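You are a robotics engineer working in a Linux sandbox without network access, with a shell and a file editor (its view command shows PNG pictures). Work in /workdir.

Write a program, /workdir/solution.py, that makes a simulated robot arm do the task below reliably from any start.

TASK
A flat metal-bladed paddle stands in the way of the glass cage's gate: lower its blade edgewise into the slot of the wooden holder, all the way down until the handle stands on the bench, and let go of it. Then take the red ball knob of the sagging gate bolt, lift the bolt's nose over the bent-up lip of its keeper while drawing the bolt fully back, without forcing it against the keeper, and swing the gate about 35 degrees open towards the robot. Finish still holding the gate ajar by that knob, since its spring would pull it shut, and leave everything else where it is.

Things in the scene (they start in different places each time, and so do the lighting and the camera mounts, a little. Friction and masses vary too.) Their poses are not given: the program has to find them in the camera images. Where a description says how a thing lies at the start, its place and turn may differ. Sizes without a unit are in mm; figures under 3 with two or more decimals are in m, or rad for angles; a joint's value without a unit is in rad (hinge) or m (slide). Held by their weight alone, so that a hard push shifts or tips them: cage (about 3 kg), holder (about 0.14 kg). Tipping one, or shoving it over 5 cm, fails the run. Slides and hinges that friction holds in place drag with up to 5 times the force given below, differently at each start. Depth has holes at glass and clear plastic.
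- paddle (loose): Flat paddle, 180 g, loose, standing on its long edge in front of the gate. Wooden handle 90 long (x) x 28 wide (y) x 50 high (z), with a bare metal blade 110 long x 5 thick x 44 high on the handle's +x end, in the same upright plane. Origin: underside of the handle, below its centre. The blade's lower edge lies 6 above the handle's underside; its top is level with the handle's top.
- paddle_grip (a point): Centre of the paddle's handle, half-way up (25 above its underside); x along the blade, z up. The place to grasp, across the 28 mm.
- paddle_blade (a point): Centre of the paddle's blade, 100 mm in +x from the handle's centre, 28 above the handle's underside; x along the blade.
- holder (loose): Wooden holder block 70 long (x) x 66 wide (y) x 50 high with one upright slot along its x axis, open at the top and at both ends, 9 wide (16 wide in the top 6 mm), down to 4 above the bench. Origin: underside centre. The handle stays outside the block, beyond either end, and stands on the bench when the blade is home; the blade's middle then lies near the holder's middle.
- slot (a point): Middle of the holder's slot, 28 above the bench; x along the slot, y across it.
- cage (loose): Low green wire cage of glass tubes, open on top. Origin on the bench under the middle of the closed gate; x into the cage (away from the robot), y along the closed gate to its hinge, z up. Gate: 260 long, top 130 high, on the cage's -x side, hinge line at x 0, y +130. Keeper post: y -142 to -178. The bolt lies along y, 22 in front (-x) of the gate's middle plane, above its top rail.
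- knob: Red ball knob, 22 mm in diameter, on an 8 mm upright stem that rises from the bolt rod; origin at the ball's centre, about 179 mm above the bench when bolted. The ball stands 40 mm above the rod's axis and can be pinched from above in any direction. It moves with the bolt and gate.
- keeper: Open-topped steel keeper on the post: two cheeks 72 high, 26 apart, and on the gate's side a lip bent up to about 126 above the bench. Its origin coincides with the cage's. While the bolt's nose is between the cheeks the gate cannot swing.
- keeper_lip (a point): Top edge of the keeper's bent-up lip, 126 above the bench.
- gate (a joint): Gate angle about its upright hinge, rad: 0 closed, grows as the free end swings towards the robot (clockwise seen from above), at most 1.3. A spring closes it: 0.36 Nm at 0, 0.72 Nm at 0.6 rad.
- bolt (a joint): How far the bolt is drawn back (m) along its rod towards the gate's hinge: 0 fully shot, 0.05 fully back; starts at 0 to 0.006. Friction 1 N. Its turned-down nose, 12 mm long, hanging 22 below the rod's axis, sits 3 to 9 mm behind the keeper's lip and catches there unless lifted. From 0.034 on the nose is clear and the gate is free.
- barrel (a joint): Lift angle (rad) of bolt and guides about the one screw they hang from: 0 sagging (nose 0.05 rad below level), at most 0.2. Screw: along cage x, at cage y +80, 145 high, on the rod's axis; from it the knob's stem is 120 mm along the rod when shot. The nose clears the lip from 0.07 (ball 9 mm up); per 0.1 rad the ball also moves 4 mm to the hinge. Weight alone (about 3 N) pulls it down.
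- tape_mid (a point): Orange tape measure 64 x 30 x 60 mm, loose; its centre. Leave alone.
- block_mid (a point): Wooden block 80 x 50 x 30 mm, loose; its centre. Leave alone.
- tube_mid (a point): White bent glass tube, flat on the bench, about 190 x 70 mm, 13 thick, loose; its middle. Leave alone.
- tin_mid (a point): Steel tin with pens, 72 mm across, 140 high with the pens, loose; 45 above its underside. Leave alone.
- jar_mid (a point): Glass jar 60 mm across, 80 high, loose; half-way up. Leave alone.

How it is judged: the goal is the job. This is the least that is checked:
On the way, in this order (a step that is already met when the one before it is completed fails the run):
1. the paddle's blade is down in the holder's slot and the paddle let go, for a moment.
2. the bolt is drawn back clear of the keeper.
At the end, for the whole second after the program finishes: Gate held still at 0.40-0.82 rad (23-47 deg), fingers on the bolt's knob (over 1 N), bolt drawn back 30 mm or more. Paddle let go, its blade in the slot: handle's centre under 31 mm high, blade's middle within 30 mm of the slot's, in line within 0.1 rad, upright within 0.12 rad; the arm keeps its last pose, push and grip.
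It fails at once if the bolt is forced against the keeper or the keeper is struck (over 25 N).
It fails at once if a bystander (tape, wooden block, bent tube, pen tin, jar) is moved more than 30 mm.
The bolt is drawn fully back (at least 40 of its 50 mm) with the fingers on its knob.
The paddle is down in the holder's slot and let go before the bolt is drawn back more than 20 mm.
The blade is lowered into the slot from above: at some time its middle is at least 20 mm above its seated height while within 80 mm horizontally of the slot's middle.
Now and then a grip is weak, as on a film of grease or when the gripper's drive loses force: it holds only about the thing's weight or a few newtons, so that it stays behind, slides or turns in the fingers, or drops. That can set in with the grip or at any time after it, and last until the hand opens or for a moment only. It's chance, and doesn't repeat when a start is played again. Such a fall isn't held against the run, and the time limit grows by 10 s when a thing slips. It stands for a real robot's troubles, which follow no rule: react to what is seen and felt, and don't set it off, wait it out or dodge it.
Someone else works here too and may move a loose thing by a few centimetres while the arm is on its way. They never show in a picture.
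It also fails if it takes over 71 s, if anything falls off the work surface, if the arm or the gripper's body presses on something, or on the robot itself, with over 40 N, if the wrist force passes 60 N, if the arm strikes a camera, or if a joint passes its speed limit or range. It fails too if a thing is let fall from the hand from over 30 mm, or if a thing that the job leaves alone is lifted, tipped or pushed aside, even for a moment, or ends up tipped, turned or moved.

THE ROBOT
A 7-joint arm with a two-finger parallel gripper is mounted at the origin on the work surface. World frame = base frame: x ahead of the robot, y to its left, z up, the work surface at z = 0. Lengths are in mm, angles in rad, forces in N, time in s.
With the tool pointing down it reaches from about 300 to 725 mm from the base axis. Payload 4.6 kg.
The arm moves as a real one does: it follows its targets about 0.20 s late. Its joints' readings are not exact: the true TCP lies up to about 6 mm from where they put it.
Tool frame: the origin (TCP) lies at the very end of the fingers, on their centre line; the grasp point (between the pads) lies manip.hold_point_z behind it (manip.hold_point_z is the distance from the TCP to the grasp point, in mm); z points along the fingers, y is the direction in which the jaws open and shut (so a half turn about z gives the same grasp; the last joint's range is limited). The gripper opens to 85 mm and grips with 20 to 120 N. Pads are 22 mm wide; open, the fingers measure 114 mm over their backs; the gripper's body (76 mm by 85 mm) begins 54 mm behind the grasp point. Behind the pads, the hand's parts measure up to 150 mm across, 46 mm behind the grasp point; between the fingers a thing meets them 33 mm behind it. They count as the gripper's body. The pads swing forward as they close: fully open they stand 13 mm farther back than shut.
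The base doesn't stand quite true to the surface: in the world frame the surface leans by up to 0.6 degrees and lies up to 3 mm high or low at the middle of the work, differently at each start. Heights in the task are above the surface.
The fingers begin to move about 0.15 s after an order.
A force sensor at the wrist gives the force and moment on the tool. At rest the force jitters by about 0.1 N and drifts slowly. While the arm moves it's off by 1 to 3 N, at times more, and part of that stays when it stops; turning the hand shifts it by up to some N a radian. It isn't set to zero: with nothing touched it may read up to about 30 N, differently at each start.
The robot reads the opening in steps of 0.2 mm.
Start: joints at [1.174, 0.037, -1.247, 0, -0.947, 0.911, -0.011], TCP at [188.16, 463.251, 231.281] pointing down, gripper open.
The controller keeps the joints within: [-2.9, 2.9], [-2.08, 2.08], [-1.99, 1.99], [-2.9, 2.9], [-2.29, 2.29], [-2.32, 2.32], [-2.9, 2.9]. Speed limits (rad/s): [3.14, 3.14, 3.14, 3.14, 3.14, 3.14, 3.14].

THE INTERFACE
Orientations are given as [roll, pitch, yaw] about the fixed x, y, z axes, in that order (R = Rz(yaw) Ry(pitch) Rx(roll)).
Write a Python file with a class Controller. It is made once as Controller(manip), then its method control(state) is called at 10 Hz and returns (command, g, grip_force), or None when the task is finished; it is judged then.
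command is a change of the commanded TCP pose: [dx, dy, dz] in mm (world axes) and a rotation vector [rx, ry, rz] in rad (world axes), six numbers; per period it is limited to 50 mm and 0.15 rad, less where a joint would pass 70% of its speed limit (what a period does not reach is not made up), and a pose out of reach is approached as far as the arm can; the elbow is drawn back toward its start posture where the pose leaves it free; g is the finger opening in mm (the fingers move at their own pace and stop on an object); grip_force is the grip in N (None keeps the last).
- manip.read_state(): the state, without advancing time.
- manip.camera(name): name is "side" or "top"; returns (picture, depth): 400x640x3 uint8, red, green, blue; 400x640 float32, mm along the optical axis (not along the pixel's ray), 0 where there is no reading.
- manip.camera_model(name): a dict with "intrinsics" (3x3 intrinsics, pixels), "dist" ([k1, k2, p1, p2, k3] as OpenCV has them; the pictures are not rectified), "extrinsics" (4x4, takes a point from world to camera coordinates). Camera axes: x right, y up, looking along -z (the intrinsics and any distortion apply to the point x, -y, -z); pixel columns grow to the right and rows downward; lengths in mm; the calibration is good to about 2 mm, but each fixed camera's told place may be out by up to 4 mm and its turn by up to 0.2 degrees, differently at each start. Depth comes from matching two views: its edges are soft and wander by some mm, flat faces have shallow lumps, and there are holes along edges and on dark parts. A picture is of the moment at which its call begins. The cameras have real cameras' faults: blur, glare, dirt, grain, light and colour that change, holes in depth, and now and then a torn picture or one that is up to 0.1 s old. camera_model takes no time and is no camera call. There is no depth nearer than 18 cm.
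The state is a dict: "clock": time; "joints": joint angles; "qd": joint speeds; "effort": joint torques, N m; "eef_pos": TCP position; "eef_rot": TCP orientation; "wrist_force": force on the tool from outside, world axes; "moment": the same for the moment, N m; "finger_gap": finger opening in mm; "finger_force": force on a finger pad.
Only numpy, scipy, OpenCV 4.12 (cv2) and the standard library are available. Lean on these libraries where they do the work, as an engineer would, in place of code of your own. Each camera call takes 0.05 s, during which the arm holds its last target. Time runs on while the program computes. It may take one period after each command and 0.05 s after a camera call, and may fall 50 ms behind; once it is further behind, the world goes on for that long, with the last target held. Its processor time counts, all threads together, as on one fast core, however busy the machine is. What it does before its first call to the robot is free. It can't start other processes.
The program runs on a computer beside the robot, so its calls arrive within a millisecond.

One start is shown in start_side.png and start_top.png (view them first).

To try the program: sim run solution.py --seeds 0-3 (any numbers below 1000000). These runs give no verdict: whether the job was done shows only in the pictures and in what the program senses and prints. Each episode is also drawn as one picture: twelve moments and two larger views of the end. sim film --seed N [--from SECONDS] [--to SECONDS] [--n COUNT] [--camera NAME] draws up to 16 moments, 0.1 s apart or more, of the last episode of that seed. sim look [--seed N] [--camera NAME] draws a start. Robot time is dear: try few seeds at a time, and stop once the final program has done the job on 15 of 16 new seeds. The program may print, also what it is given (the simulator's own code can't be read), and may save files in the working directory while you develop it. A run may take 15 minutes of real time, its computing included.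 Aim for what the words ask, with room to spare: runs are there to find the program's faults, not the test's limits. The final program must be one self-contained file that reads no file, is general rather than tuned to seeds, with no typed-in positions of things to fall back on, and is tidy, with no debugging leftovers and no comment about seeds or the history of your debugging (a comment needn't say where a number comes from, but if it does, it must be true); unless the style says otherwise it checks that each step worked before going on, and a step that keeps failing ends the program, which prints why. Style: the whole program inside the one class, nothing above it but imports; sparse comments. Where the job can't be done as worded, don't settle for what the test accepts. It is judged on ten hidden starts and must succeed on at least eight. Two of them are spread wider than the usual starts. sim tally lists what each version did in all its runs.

```bash
cd /workdir; ls -la; sim --help; nproc; python3 -V
```

View /workdir/start_side.png

View /workdir/start_top.png

```text
total 608
drwxr-xr-x  3 agent agent   4096 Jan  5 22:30 .
drwxr-xr-x 23 root  root    4096 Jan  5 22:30 ..
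drwxr-xr-x  2 agent agent   4096 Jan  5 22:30 pics
-rw-r--r--  1 agent agent 270714 Jan  1  1970 start_side.png
-rw-r--r--  1 agent agent 332421 Jan  1  1970 start_top.png
usage: sim [-h] {run,look,film,tally} ...

positional arguments:
  {run,look,film,tally}

options:
  -h, --help            show this help message and exit
4
Python 3.13.15
```

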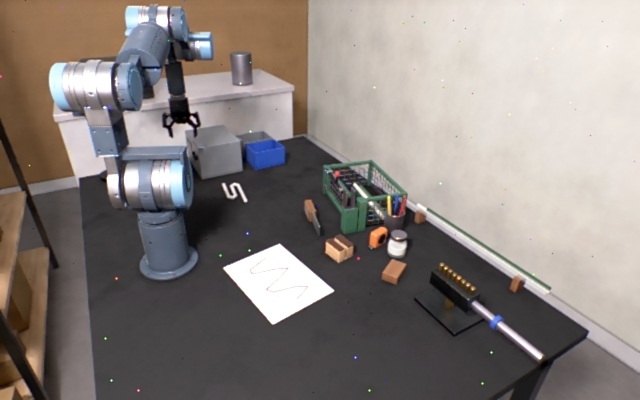

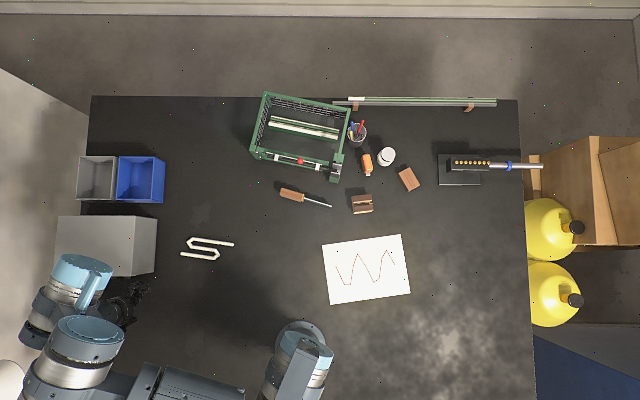

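```bash
cd /workdir; for c in run look film tally; do sim $c --help; done; ls pics; python3 -c "import cv2,scipy,numpy;print(cv2.__version__,scipy.__version__,numpy.__version__)"; python3 -c "import matplotlib"
python3 -c "
import cv2
a=cv2.imread('start_top.png')[80:230,230:440];b=cv2.imread('start_side.png')[145:295,250:460]
cv2.imwrite('z.png',cv2.vconcat([cv2.resize(x,None,fx=5,fy=5,interpolation=cv2.INTER_CUBIC) for x in (a,b)]))"
```

View /workdir/z.png

```text
usage: sim run [-h] [--seeds SEEDS] [--film] program

positional arguments:
  program

options:
  -h, --help     show this help message and exit
  --seeds SEEDS
  --film
usage: sim look [-h] [--seed SEED] [--camera CAMERA]

options:
  -h, --help       show this help message and exit
  --seed SEED
  --camera CAMERA
usage: sim film [-h] [--seed SEED] [--from START] [--to STOP] [--n N]
                [--camera CAMERA]

options:
  -h, --help       show this help message and exit
  --seed SEED
  --from START
  --to STOP
  --n N
  --camera CAMERA
usage: sim tally [-h] [program]

positional arguments:
  program

options:
  -h, --help  show this help message and exit
4.12.0 1.16.1 2.3.5
Traceback (most recent call last):
  File "<string>", line 1, in <module>
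    import matplotlib
ModuleNotFoundError: No module named 'matplotlib'
```

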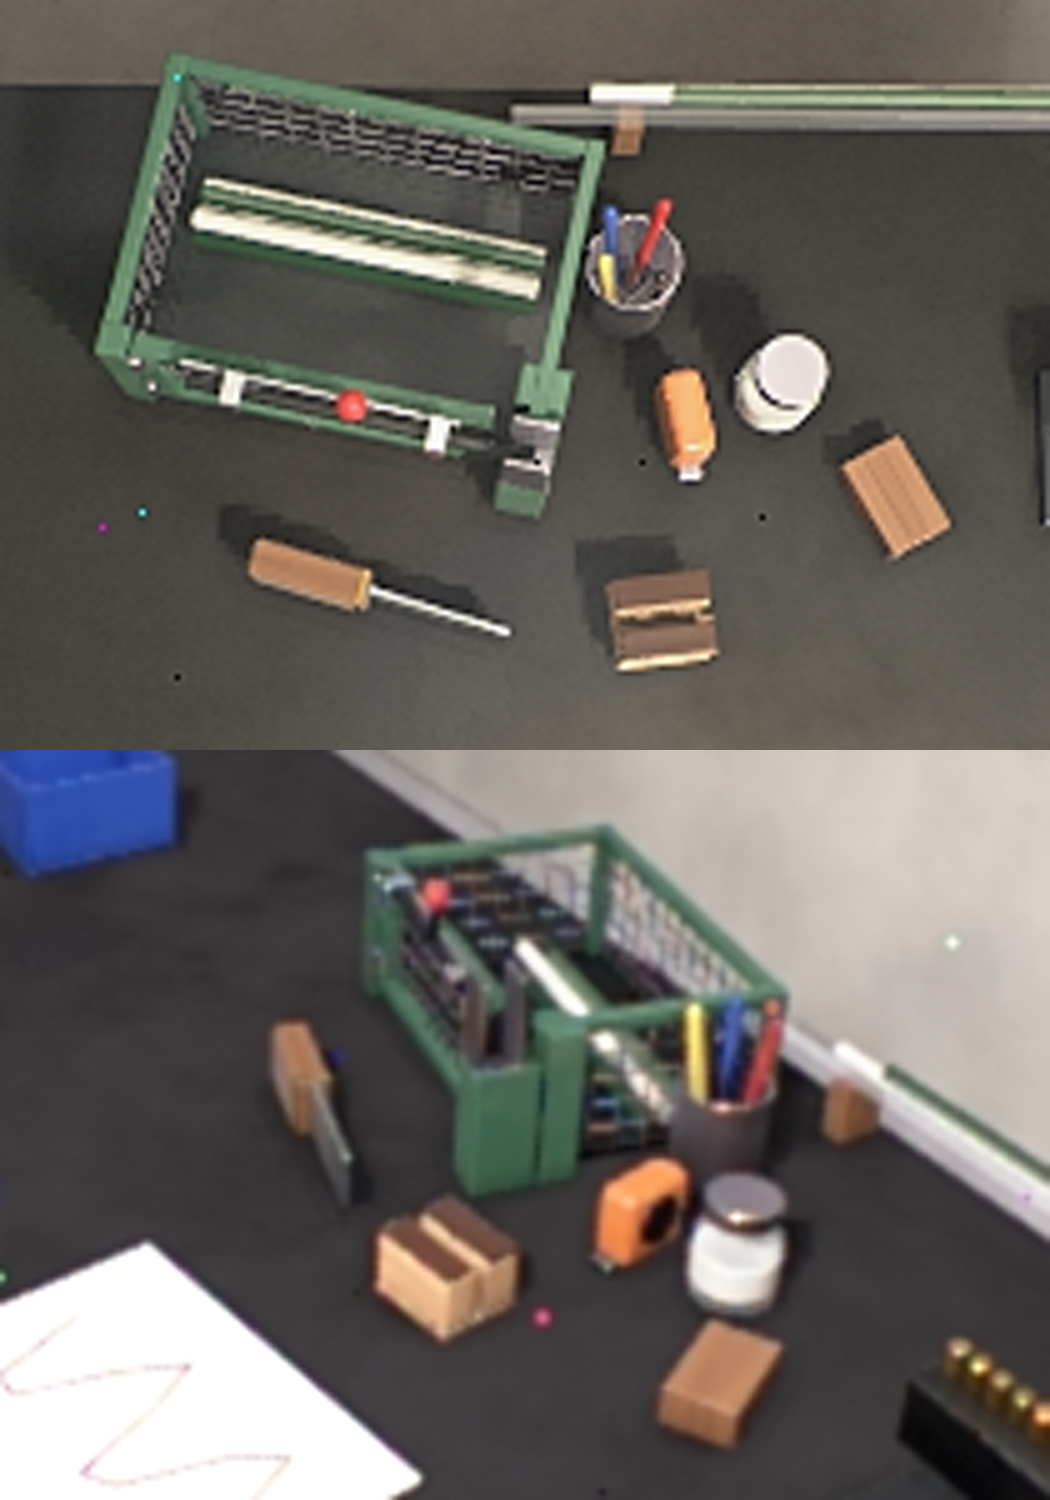

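```bash
cd /workdir; mkdir -p data; cat > cap.py <<'E'
import numpy as np, pickle, time, os
class Controller:
    def __init__(s, m):
        s.m=m
    def control(s, st):
        m=s.m
        d={'state':st,'hp':m.hold_point_z}
        for n in ('top','side'):
            d[n]=[m.camera(n) for i in range(5)]
            d[n+'_m']=m.camera_model(n)
        k=int(abs(d['top_m']['extrinsics'][0][3])*1e4)
        print(k, st, m.hold_point_z, [a for a in dir(m) if a[0]!='_'])
        pickle.dump(d,open('/workdir/data/c%d.pkl'%k,'wb'))
        return None
E
time sim run cap.py --seeds 0-11; ls data pics
```

```text
seed 0: ran (1.8 s)
  peaks (forces smoothed over 0.04 s; joint_speed as a share of its limit): {'wrist_N': 0.03, 'joint_speed': 0.0}
  printed:
    746413 {'clock': 0.0, 'joints': array([ 1.17368816e+00,  3.71741832e-02, -1.24718801e+00,  6.37354366e-05,
           -9.47189352e-01,  9.10665325e-01, -1.12763918e-02]), 'qd': array([-3.63426519e-03, -1.52079512e-03, -2.86142622e-03, -8.34378277e-05,
            1.61904617e-03,  5.43436431e-03,  5.17874310e-04]), 'effort': array([-1.53961514e-01, -5.04708348e+01,  4.82914385e+01, -2.44522418e+00,
            7.12307997e+00,  1.87958197e-05,  6.39659737e-02]), 'eef_pos': array([188.06744608, 463.09211648, 231.03144201]), 'eef_rot': array([-3.14152450e+00,  6.23494168e-04,  1.18494870e+00]), 'wrist_force': array([  7.85459641,  15.39814538, -25.81113266]), 'moment': array([ 0.36181556, -0.46415315, -0.16873413]), 'finger_force': 0.0, 'finger_gap': 85.412} 18.700000000000003 ['Unreachable', 'camera', 'camera_model', 'hold_point_z', 'read_state']
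seed 1: ran (1.8 s)
  peaks (forces smoothed over 0.04 s; joint_speed as a share of its limit): {'wrist_N': 0.04, 'joint_speed': 0.0}
  printed:
    541906 {'clock': 0.0, 'joints': array([ 1.17370566e+00,  3.71355564e-02, -1.24703659e+00,  4.93119943e-05,
           -9.47187856e-01,  9.10706876e-01, -1.13062600e-02]), 'qd': array([-0.00283804, -0.0010007 ,  0.00508265,  0.00317306,  0.00191743,
            0.00268043,  0.00172198]), 'effort': array([-4.68226718e-01, -5.49984771e+01,  5.26435737e+01, -2.97010902e+00,
            7.27661520e+00, -4.97892066e-03,  6.28892248e-02]), 'eef_pos': array([188.08082795, 463.12927293, 231.12514368]), 'eef_rot': array([-3.14154001e+00,  4.73661556e-04,  1.18499199e+00]), 'wrist_force': array([  2.37636641, -14.46445676,  -6.6499475 ]), 'moment': array([-0.1555156 ,  0.04967488, -0.18008572]), 'finger_force': 0.0, 'finger_gap': 85.412} 18.700000000000003 ['Unreachable', 'camera', 'camera_model', 'hold_point_z', 'read_state']
seed 2: ran (1.8 s)
  peaks (forces smoothed over 0.04 s; joint_speed as a share of its limit): {'wrist_N': 0.03, 'joint_speed': 0.0}
  printed:
    869844 {'clock': 0.0, 'joints': array([ 1.17372274e+00,  3.71295237e-02, -1.24702422e+00,  6.19598891e-05,
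           -9.47200978e-01,  9.10717162e-01, -1.12963084e-02]), 'qd': array([ 0.00237244,  0.00053392,  0.00292042, -0.0025283 ,  0.00146946,
            0.00041368,  0.00049934]), 'effort': array([-7.64139635e-02, -5.57628247e+01,  5.25885332e+01, -2.43625881e+00,
            7.12340263e+00,  1.11796748e-02, -1.11945706e-02]), 'eef_pos': array([188.06551515, 463.13006443, 231.13268824]), 'eef_rot': array([-3.14152783e+00,  4.78529790e-04,  1.18500270e+00]), 'wrist_force': array([ -0.58457136,  -5.68866315, -22.09318729]), 'moment': array([ 0.20669088,  0.29872418, -0.08369609]), 'finger_force': 0.0, 'finger_gap': 85.412} 18.700000000000003 ['Unreachable', 'camera', 'camera_model', 'hold_point_z', 'read_state']
seed 3: ran (1.8 s)
  peaks (forces smoothed over 0.04 s; joint_speed as a share of its limit): {'wrist_N': 0.03, 'joint_speed': 0.0}
  printed:
    612458 {'clock': 0.0, 'joints': array([ 1.17370488e+00,  3.71861789e-02, -1.24721442e+00,  5.87893366e-05,
           -9.47164163e-01,  9.10697139e-01, -1.12916936e-02]), 'qd': array([ 3.49242218e-04,  2.07478212e-03, -5.02289096e-04, -1.61726883e-03,
           -5.48202650e-04, -2.89698579e-03,  8.18313411e-05]), 'effort': array([  0.51484763, -50.52858864,  48.2635825 ,  -2.41986183,
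             7.12509003,   0.05053201,   0.07741844]), 'eef_pos': array([188.05792793, 463.08507612, 231.01532849]), 'eef_rot': array([-3.14152873e+00,  6.68568108e-04,  1.18497933e+00]), 'wrist_force': array([ 7.2026303 , -0.15682069,  0.42289647]), 'moment': array([-0.0014246 , -0.09690596, -0.05553209]), 'finger_force': 0.0, 'finger_gap': 85.412} 18.700000000000003 ['Unreachable', 'camera', 'camera_model', 'hold_point_z', 'read_state']
seed 4: ran (1.8 s)
  peaks (forces smoothed over 0.04 s; joint_speed as a share of its limit): {'wrist_N': 0.05, 'joint_speed': 0.0}
  printed:
    643560 {'clock': 0.0, 'joints': array([ 1.17370813e+00,  3.71426826e-02, -1.24720318e+00,  7.28007359e-05,
           -9.47184140e-01,  9.10697843e-01, -1.13242407e-02]), 'qd': array([-1.06864727e-03, -2.70579670e-03, -1.71729763e-03,  1.01269789e-03,
           -3.80860475e-06, -1.78606063e-03, -6.32937348e-06]), 'effort': array([-3.19831028e-01, -5.51284495e+01,  4.81833902e+01, -2.44750933e+00,
            7.20078139e+00,  6.43505514e-02, -2.78933789e-02]), 'eef_pos': array([188.04937811, 463.08576337, 231.04027806]), 'eef_rot': array([-3.14151565e+00,  6.34366004e-04,  1.18501909e+00]), 'wrist_force': array([-17.78072199,  -1.37083182,  -5.4452584 ]), 'moment': array([ 0.02736686,  0.55062567, -0.18934958]), 'finger_force': 0.0, 'finger_gap': 85.412} 18.700000000000003 ['Unreachable', 'camera', 'camera_model', 'hold_point_z', 'read_state']
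seed 5: ran (1.8 s)
  peaks (forces smoothed over 0.04 s; joint_speed as a share of its limit): {'wrist_N': 0.04, 'joint_speed': 0.0}
  printed:
    679914 {'clock': 0.0, 'joints': array([ 1.17371029e+00,  3.71181399e-02, -1.24720771e+00,  3.76401661e-05,
           -9.47178689e-01,  9.10676851e-01, -1.13287958e-02]), 'qd': array([-0.00182323, -0.00419206,  0.00176066, -0.00012356,  0.00076968,
           -0.00436524, -0.00203656]), 'effort': array([-1.39674502e-01, -5.58796609e+01,  4.83096596e+01, -2.55353899e+00,
            5.26994675e+00, -5.45625321e-04,  9.23193442e-02]), 'eef_pos': array([188.06741106, 463.08919696, 231.05116586]), 'eef_rot': array([-3.14154990e+00,  5.88286372e-04,  1.18501584e+00]), 'wrist_force': array([  3.6490652 , -18.15694865,  -3.50487296]), 'moment': array([-1.08776734, -0.36113984,  0.75343451]), 'finger_force': 0.0, 'finger_gap': 85.412} 18.700000000000003 ['Unreachable', 'camera', 'camera_model', 'hold_point_z', 'read_state']
seed 6: ran (1.8 s)
  peaks (forces smoothed over 0.04 s; joint_speed as a share of its limit): {'wrist_N': 0.03, 'joint_speed': 0.0}
  printed:
    857653 {'clock': 0.0, 'joints': array([ 1.17368925e+00,  3.71187285e-02, -1.24703541e+00,  5.47030277e-05,
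           -9.47208817e-01,  9.10716001e-01, -1.13026081e-02]), 'qd': array([ 2.91309697e-04, -2.76382168e-03,  1.03496494e-05,  1.25523103e-03,
            5.62289660e-05, -1.34912251e-03,  4.75271944e-04]), 'effort': array([-3.66868934e-01, -5.51706683e+01,  5.26284476e+01, -3.04068172e+00,
            5.30902112e+00,  1.77107882e-02,  1.44531960e-02]), 'eef_pos': array([188.08171909, 463.11667867, 231.13179536]), 'eef_rot': array([-3.14153471e+00,  4.85679862e-04,  1.18497345e+00]), 'wrist_force': array([-8.16234591, 20.39536021,  2.29530995]), 'moment': array([0.53920794, 0.20347877, 0.11000892]), 'finger_force': 0.0, 'finger_gap': 85.412} 18.700000000000003 ['Unreachable', 'camera', 'camera_model', 'hold_point_z', 'read_state']
seed 7: ran (1.8 s)
  peaks (forces smoothed over 0.04 s; joint_speed as a share of its limit): {'wrist_N': 0.04, 'joint_speed': 0.0}
  printed:
    670670 {'clock': 0.0, 'joints': array([ 1.17369080e+00,  3.71328682e-02, -1.24721139e+00,  3.11695961e-05,
           -9.47180839e-01,  9.10681570e-01, -1.13035283e-02]), 'qd': array([ 0.00023585, -0.00100052,  0.00270725, -0.00227146,  0.00136889,
            0.00209153, -0.00144783]), 'effort': array([  0.19565542, -55.95269113,  48.20090527,  -2.34103125,
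             7.06060295,  -0.05970578,   0.06910216]), 'eef_pos': array([188.07730914, 463.07982233, 231.04181049]), 'eef_rot': array([-3.14155584e+00,  6.13638236e-04,  1.18496926e+00]), 'wrist_force': array([  4.26750552, -14.34190867,   1.62397549]), 'moment': array([-0.31216645, -0.08746743,  0.01429412]), 'finger_force': 0.0, 'finger_gap': 85.412} 18.700000000000003 ['Unreachable', 'camera', 'camera_model', 'hold_point_z', 'read_state']
seed 8: ran (1.8 s)
  peaks (forces smoothed over 0.04 s; joint_speed as a share of its limit): {'wrist_N': 0.03, 'joint_speed': 0.0}
  printed:
    985557 {'clock': 0.0, 'joints': array([ 1.17370487e+00,  3.71331697e-02, -1.24723458e+00,  7.06772806e-05,
           -9.47173288e-01,  9.10720486e-01, -1.12889265e-02]), 'qd': array([ 8.47109581e-05, -1.13048154e-03, -3.91389127e-04,  6.65576367e-04,
            1.25790237e-03, -2.52148543e-03, -3.06480127e-03]), 'effort': array([-9.68700368e-02, -5.52584194e+01,  4.82060000e+01, -3.07914457e+00,
            7.22920377e+00, -1.42713053e-02,  3.80008320e-03]), 'eef_pos': array([188.04657165, 463.07229976, 231.03087695]), 'eef_rot': array([-3.14151733e+00,  6.68061113e-04,  1.18497992e+00]), 'wrist_force': array([-0.244851  ,  0.92441743, 12.88117606]), 'moment': array([-0.12070465,  0.1960704 , -0.02179718]), 'finger_force': 0.0, 'finger_gap': 85.412} 18.700000000000003 ['Unreachable', 'camera', 'camera_model', 'hold_point_z', 'read_state']
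seed 9: ran (1.8 s)
  peaks (forces smoothed over 0.04 s; joint_speed as a share of its limit): {'wrist_N': 0.03, 'joint_speed': 0.0}
  printed:
    571252 {'clock': 0.0, 'joints': array([ 1.17372404e+00,  3.71641673e-02, -1.24700600e+00,  8.93712518e-05,
           -9.47208884e-01,  9.10709053e-01, -1.12970953e-02]), 'qd': array([-0.00100485, -0.00032941,  0.00086317, -0.00180326,  0.00083815,
            0.00108696,  0.00027613]), 'effort': array([-3.97437755e-01, -4.98156010e+01,  5.26505682e+01, -3.00760418e+00,
            7.20505492e+00, -7.82550987e-02, -3.53620785e-02]), 'eef_pos': array([188.05447443, 463.13842816, 231.12323432]), 'eef_rot': array([-3.14150135e+00,  4.94451783e-04,  1.18501254e+00]), 'wrist_force': array([ -8.03220743,  -5.38483679, -11.58948231]), 'moment': array([ 0.13618916, -0.24954308,  0.02523959]), 'finger_force': 0.0, 'finger_gap': 85.412} 18.700000000000003 ['Unreachable', 'camera', 'camera_model', 'hold_point_z', 'read_state']
seed 10: ran (1.8 s)
  peaks (forces smoothed over 0.04 s; joint_speed as a share of its limit): {'wrist_N': 0.04, 'joint_speed': 0.0}
  printed:
    950056 {'clock': 0.0, 'joints': array([ 1.17370535e+00,  3.71526514e-02, -1.24720758e+00,  7.23189487e-05,
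           -9.47178818e-01,  9.10685526e-01, -1.13130456e-02]), 'qd': array([ 0.0022771 , -0.00205756,  0.00125141,  0.00010802,  0.0003654 ,
           -0.00099473, -0.00139603]), 'effort': array([-3.77944475e-01, -5.52753658e+01,  4.82453718e+01, -2.55678109e+00,
            7.21676984e+00,  1.82405366e-02, -3.54663262e-02]), 'eef_pos': array([188.05272853, 463.08958066, 231.0337291 ]), 'eef_rot': array([-3.14151616e+00,  6.31096508e-04,  1.18500498e+00]), 'wrist_force': array([ 5.02647938, 26.55036949, 15.47303779]), 'moment': array([-1.01984497, -0.15392374,  0.59197294]), 'finger_force': 0.0, 'finger_gap': 85.412} 18.700000000000003 ['Unreachable', 'camera', 'camera_model', 'hold_point_z', 'read_state']
seed 11: ran (1.8 s)
  peaks (forces smoothed over 0.04 s; joint_speed as a share of its limit): {'wrist_N': 0.05, 'joint_speed': 0.0}
  printed:
    509870 {'clock': 0.0, 'joints': array([ 1.17371881e+00,  3.71812566e-02, -1.24722863e+00,  2.09654251e-05,
           -9.47179171e-01,  9.10718870e-01, -1.13023197e-02]), 'qd': array([-0.00332499, -0.00301043, -0.00112181, -0.00098494,  0.00025472,
           -0.00161887, -0.0030021 ]), 'effort': array([ 2.92276225e-01, -5.00134762e+01,  4.80978028e+01, -2.33263229e+00,
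            7.11493774e+00, -1.00883561e-01,  3.34398356e-02]), 'eef_pos': array([188.06022326, 463.06298299, 231.00945127]), 'eef_rot': array([-3.14156448e+00,  7.15003279e-04,  1.18499317e+00]), 'wrist_force': array([-11.96339962,   7.56826311,  -9.0470409 ]), 'moment': array([-0.12680751, -0.04677028,  0.13135643]), 'finger_force': 0.0, 'finger_gap': 85.412} 18.700000000000003 ['Unreachable', 'camera', 'camera_model', 'hold_point_z', 'read_state']
12 run
data:
c509870.pkl
c541906.pkl
c571252.pkl
c612458.pkl
c643560.pkl
c670670.pkl
c679914.pkl
c746413.pkl
c857653.pkl
c869844.pkl
c950056.pkl
c985557.pkl

pics:

real	0m24.348s
user	0m0.022s
sys	0m0.009s
```

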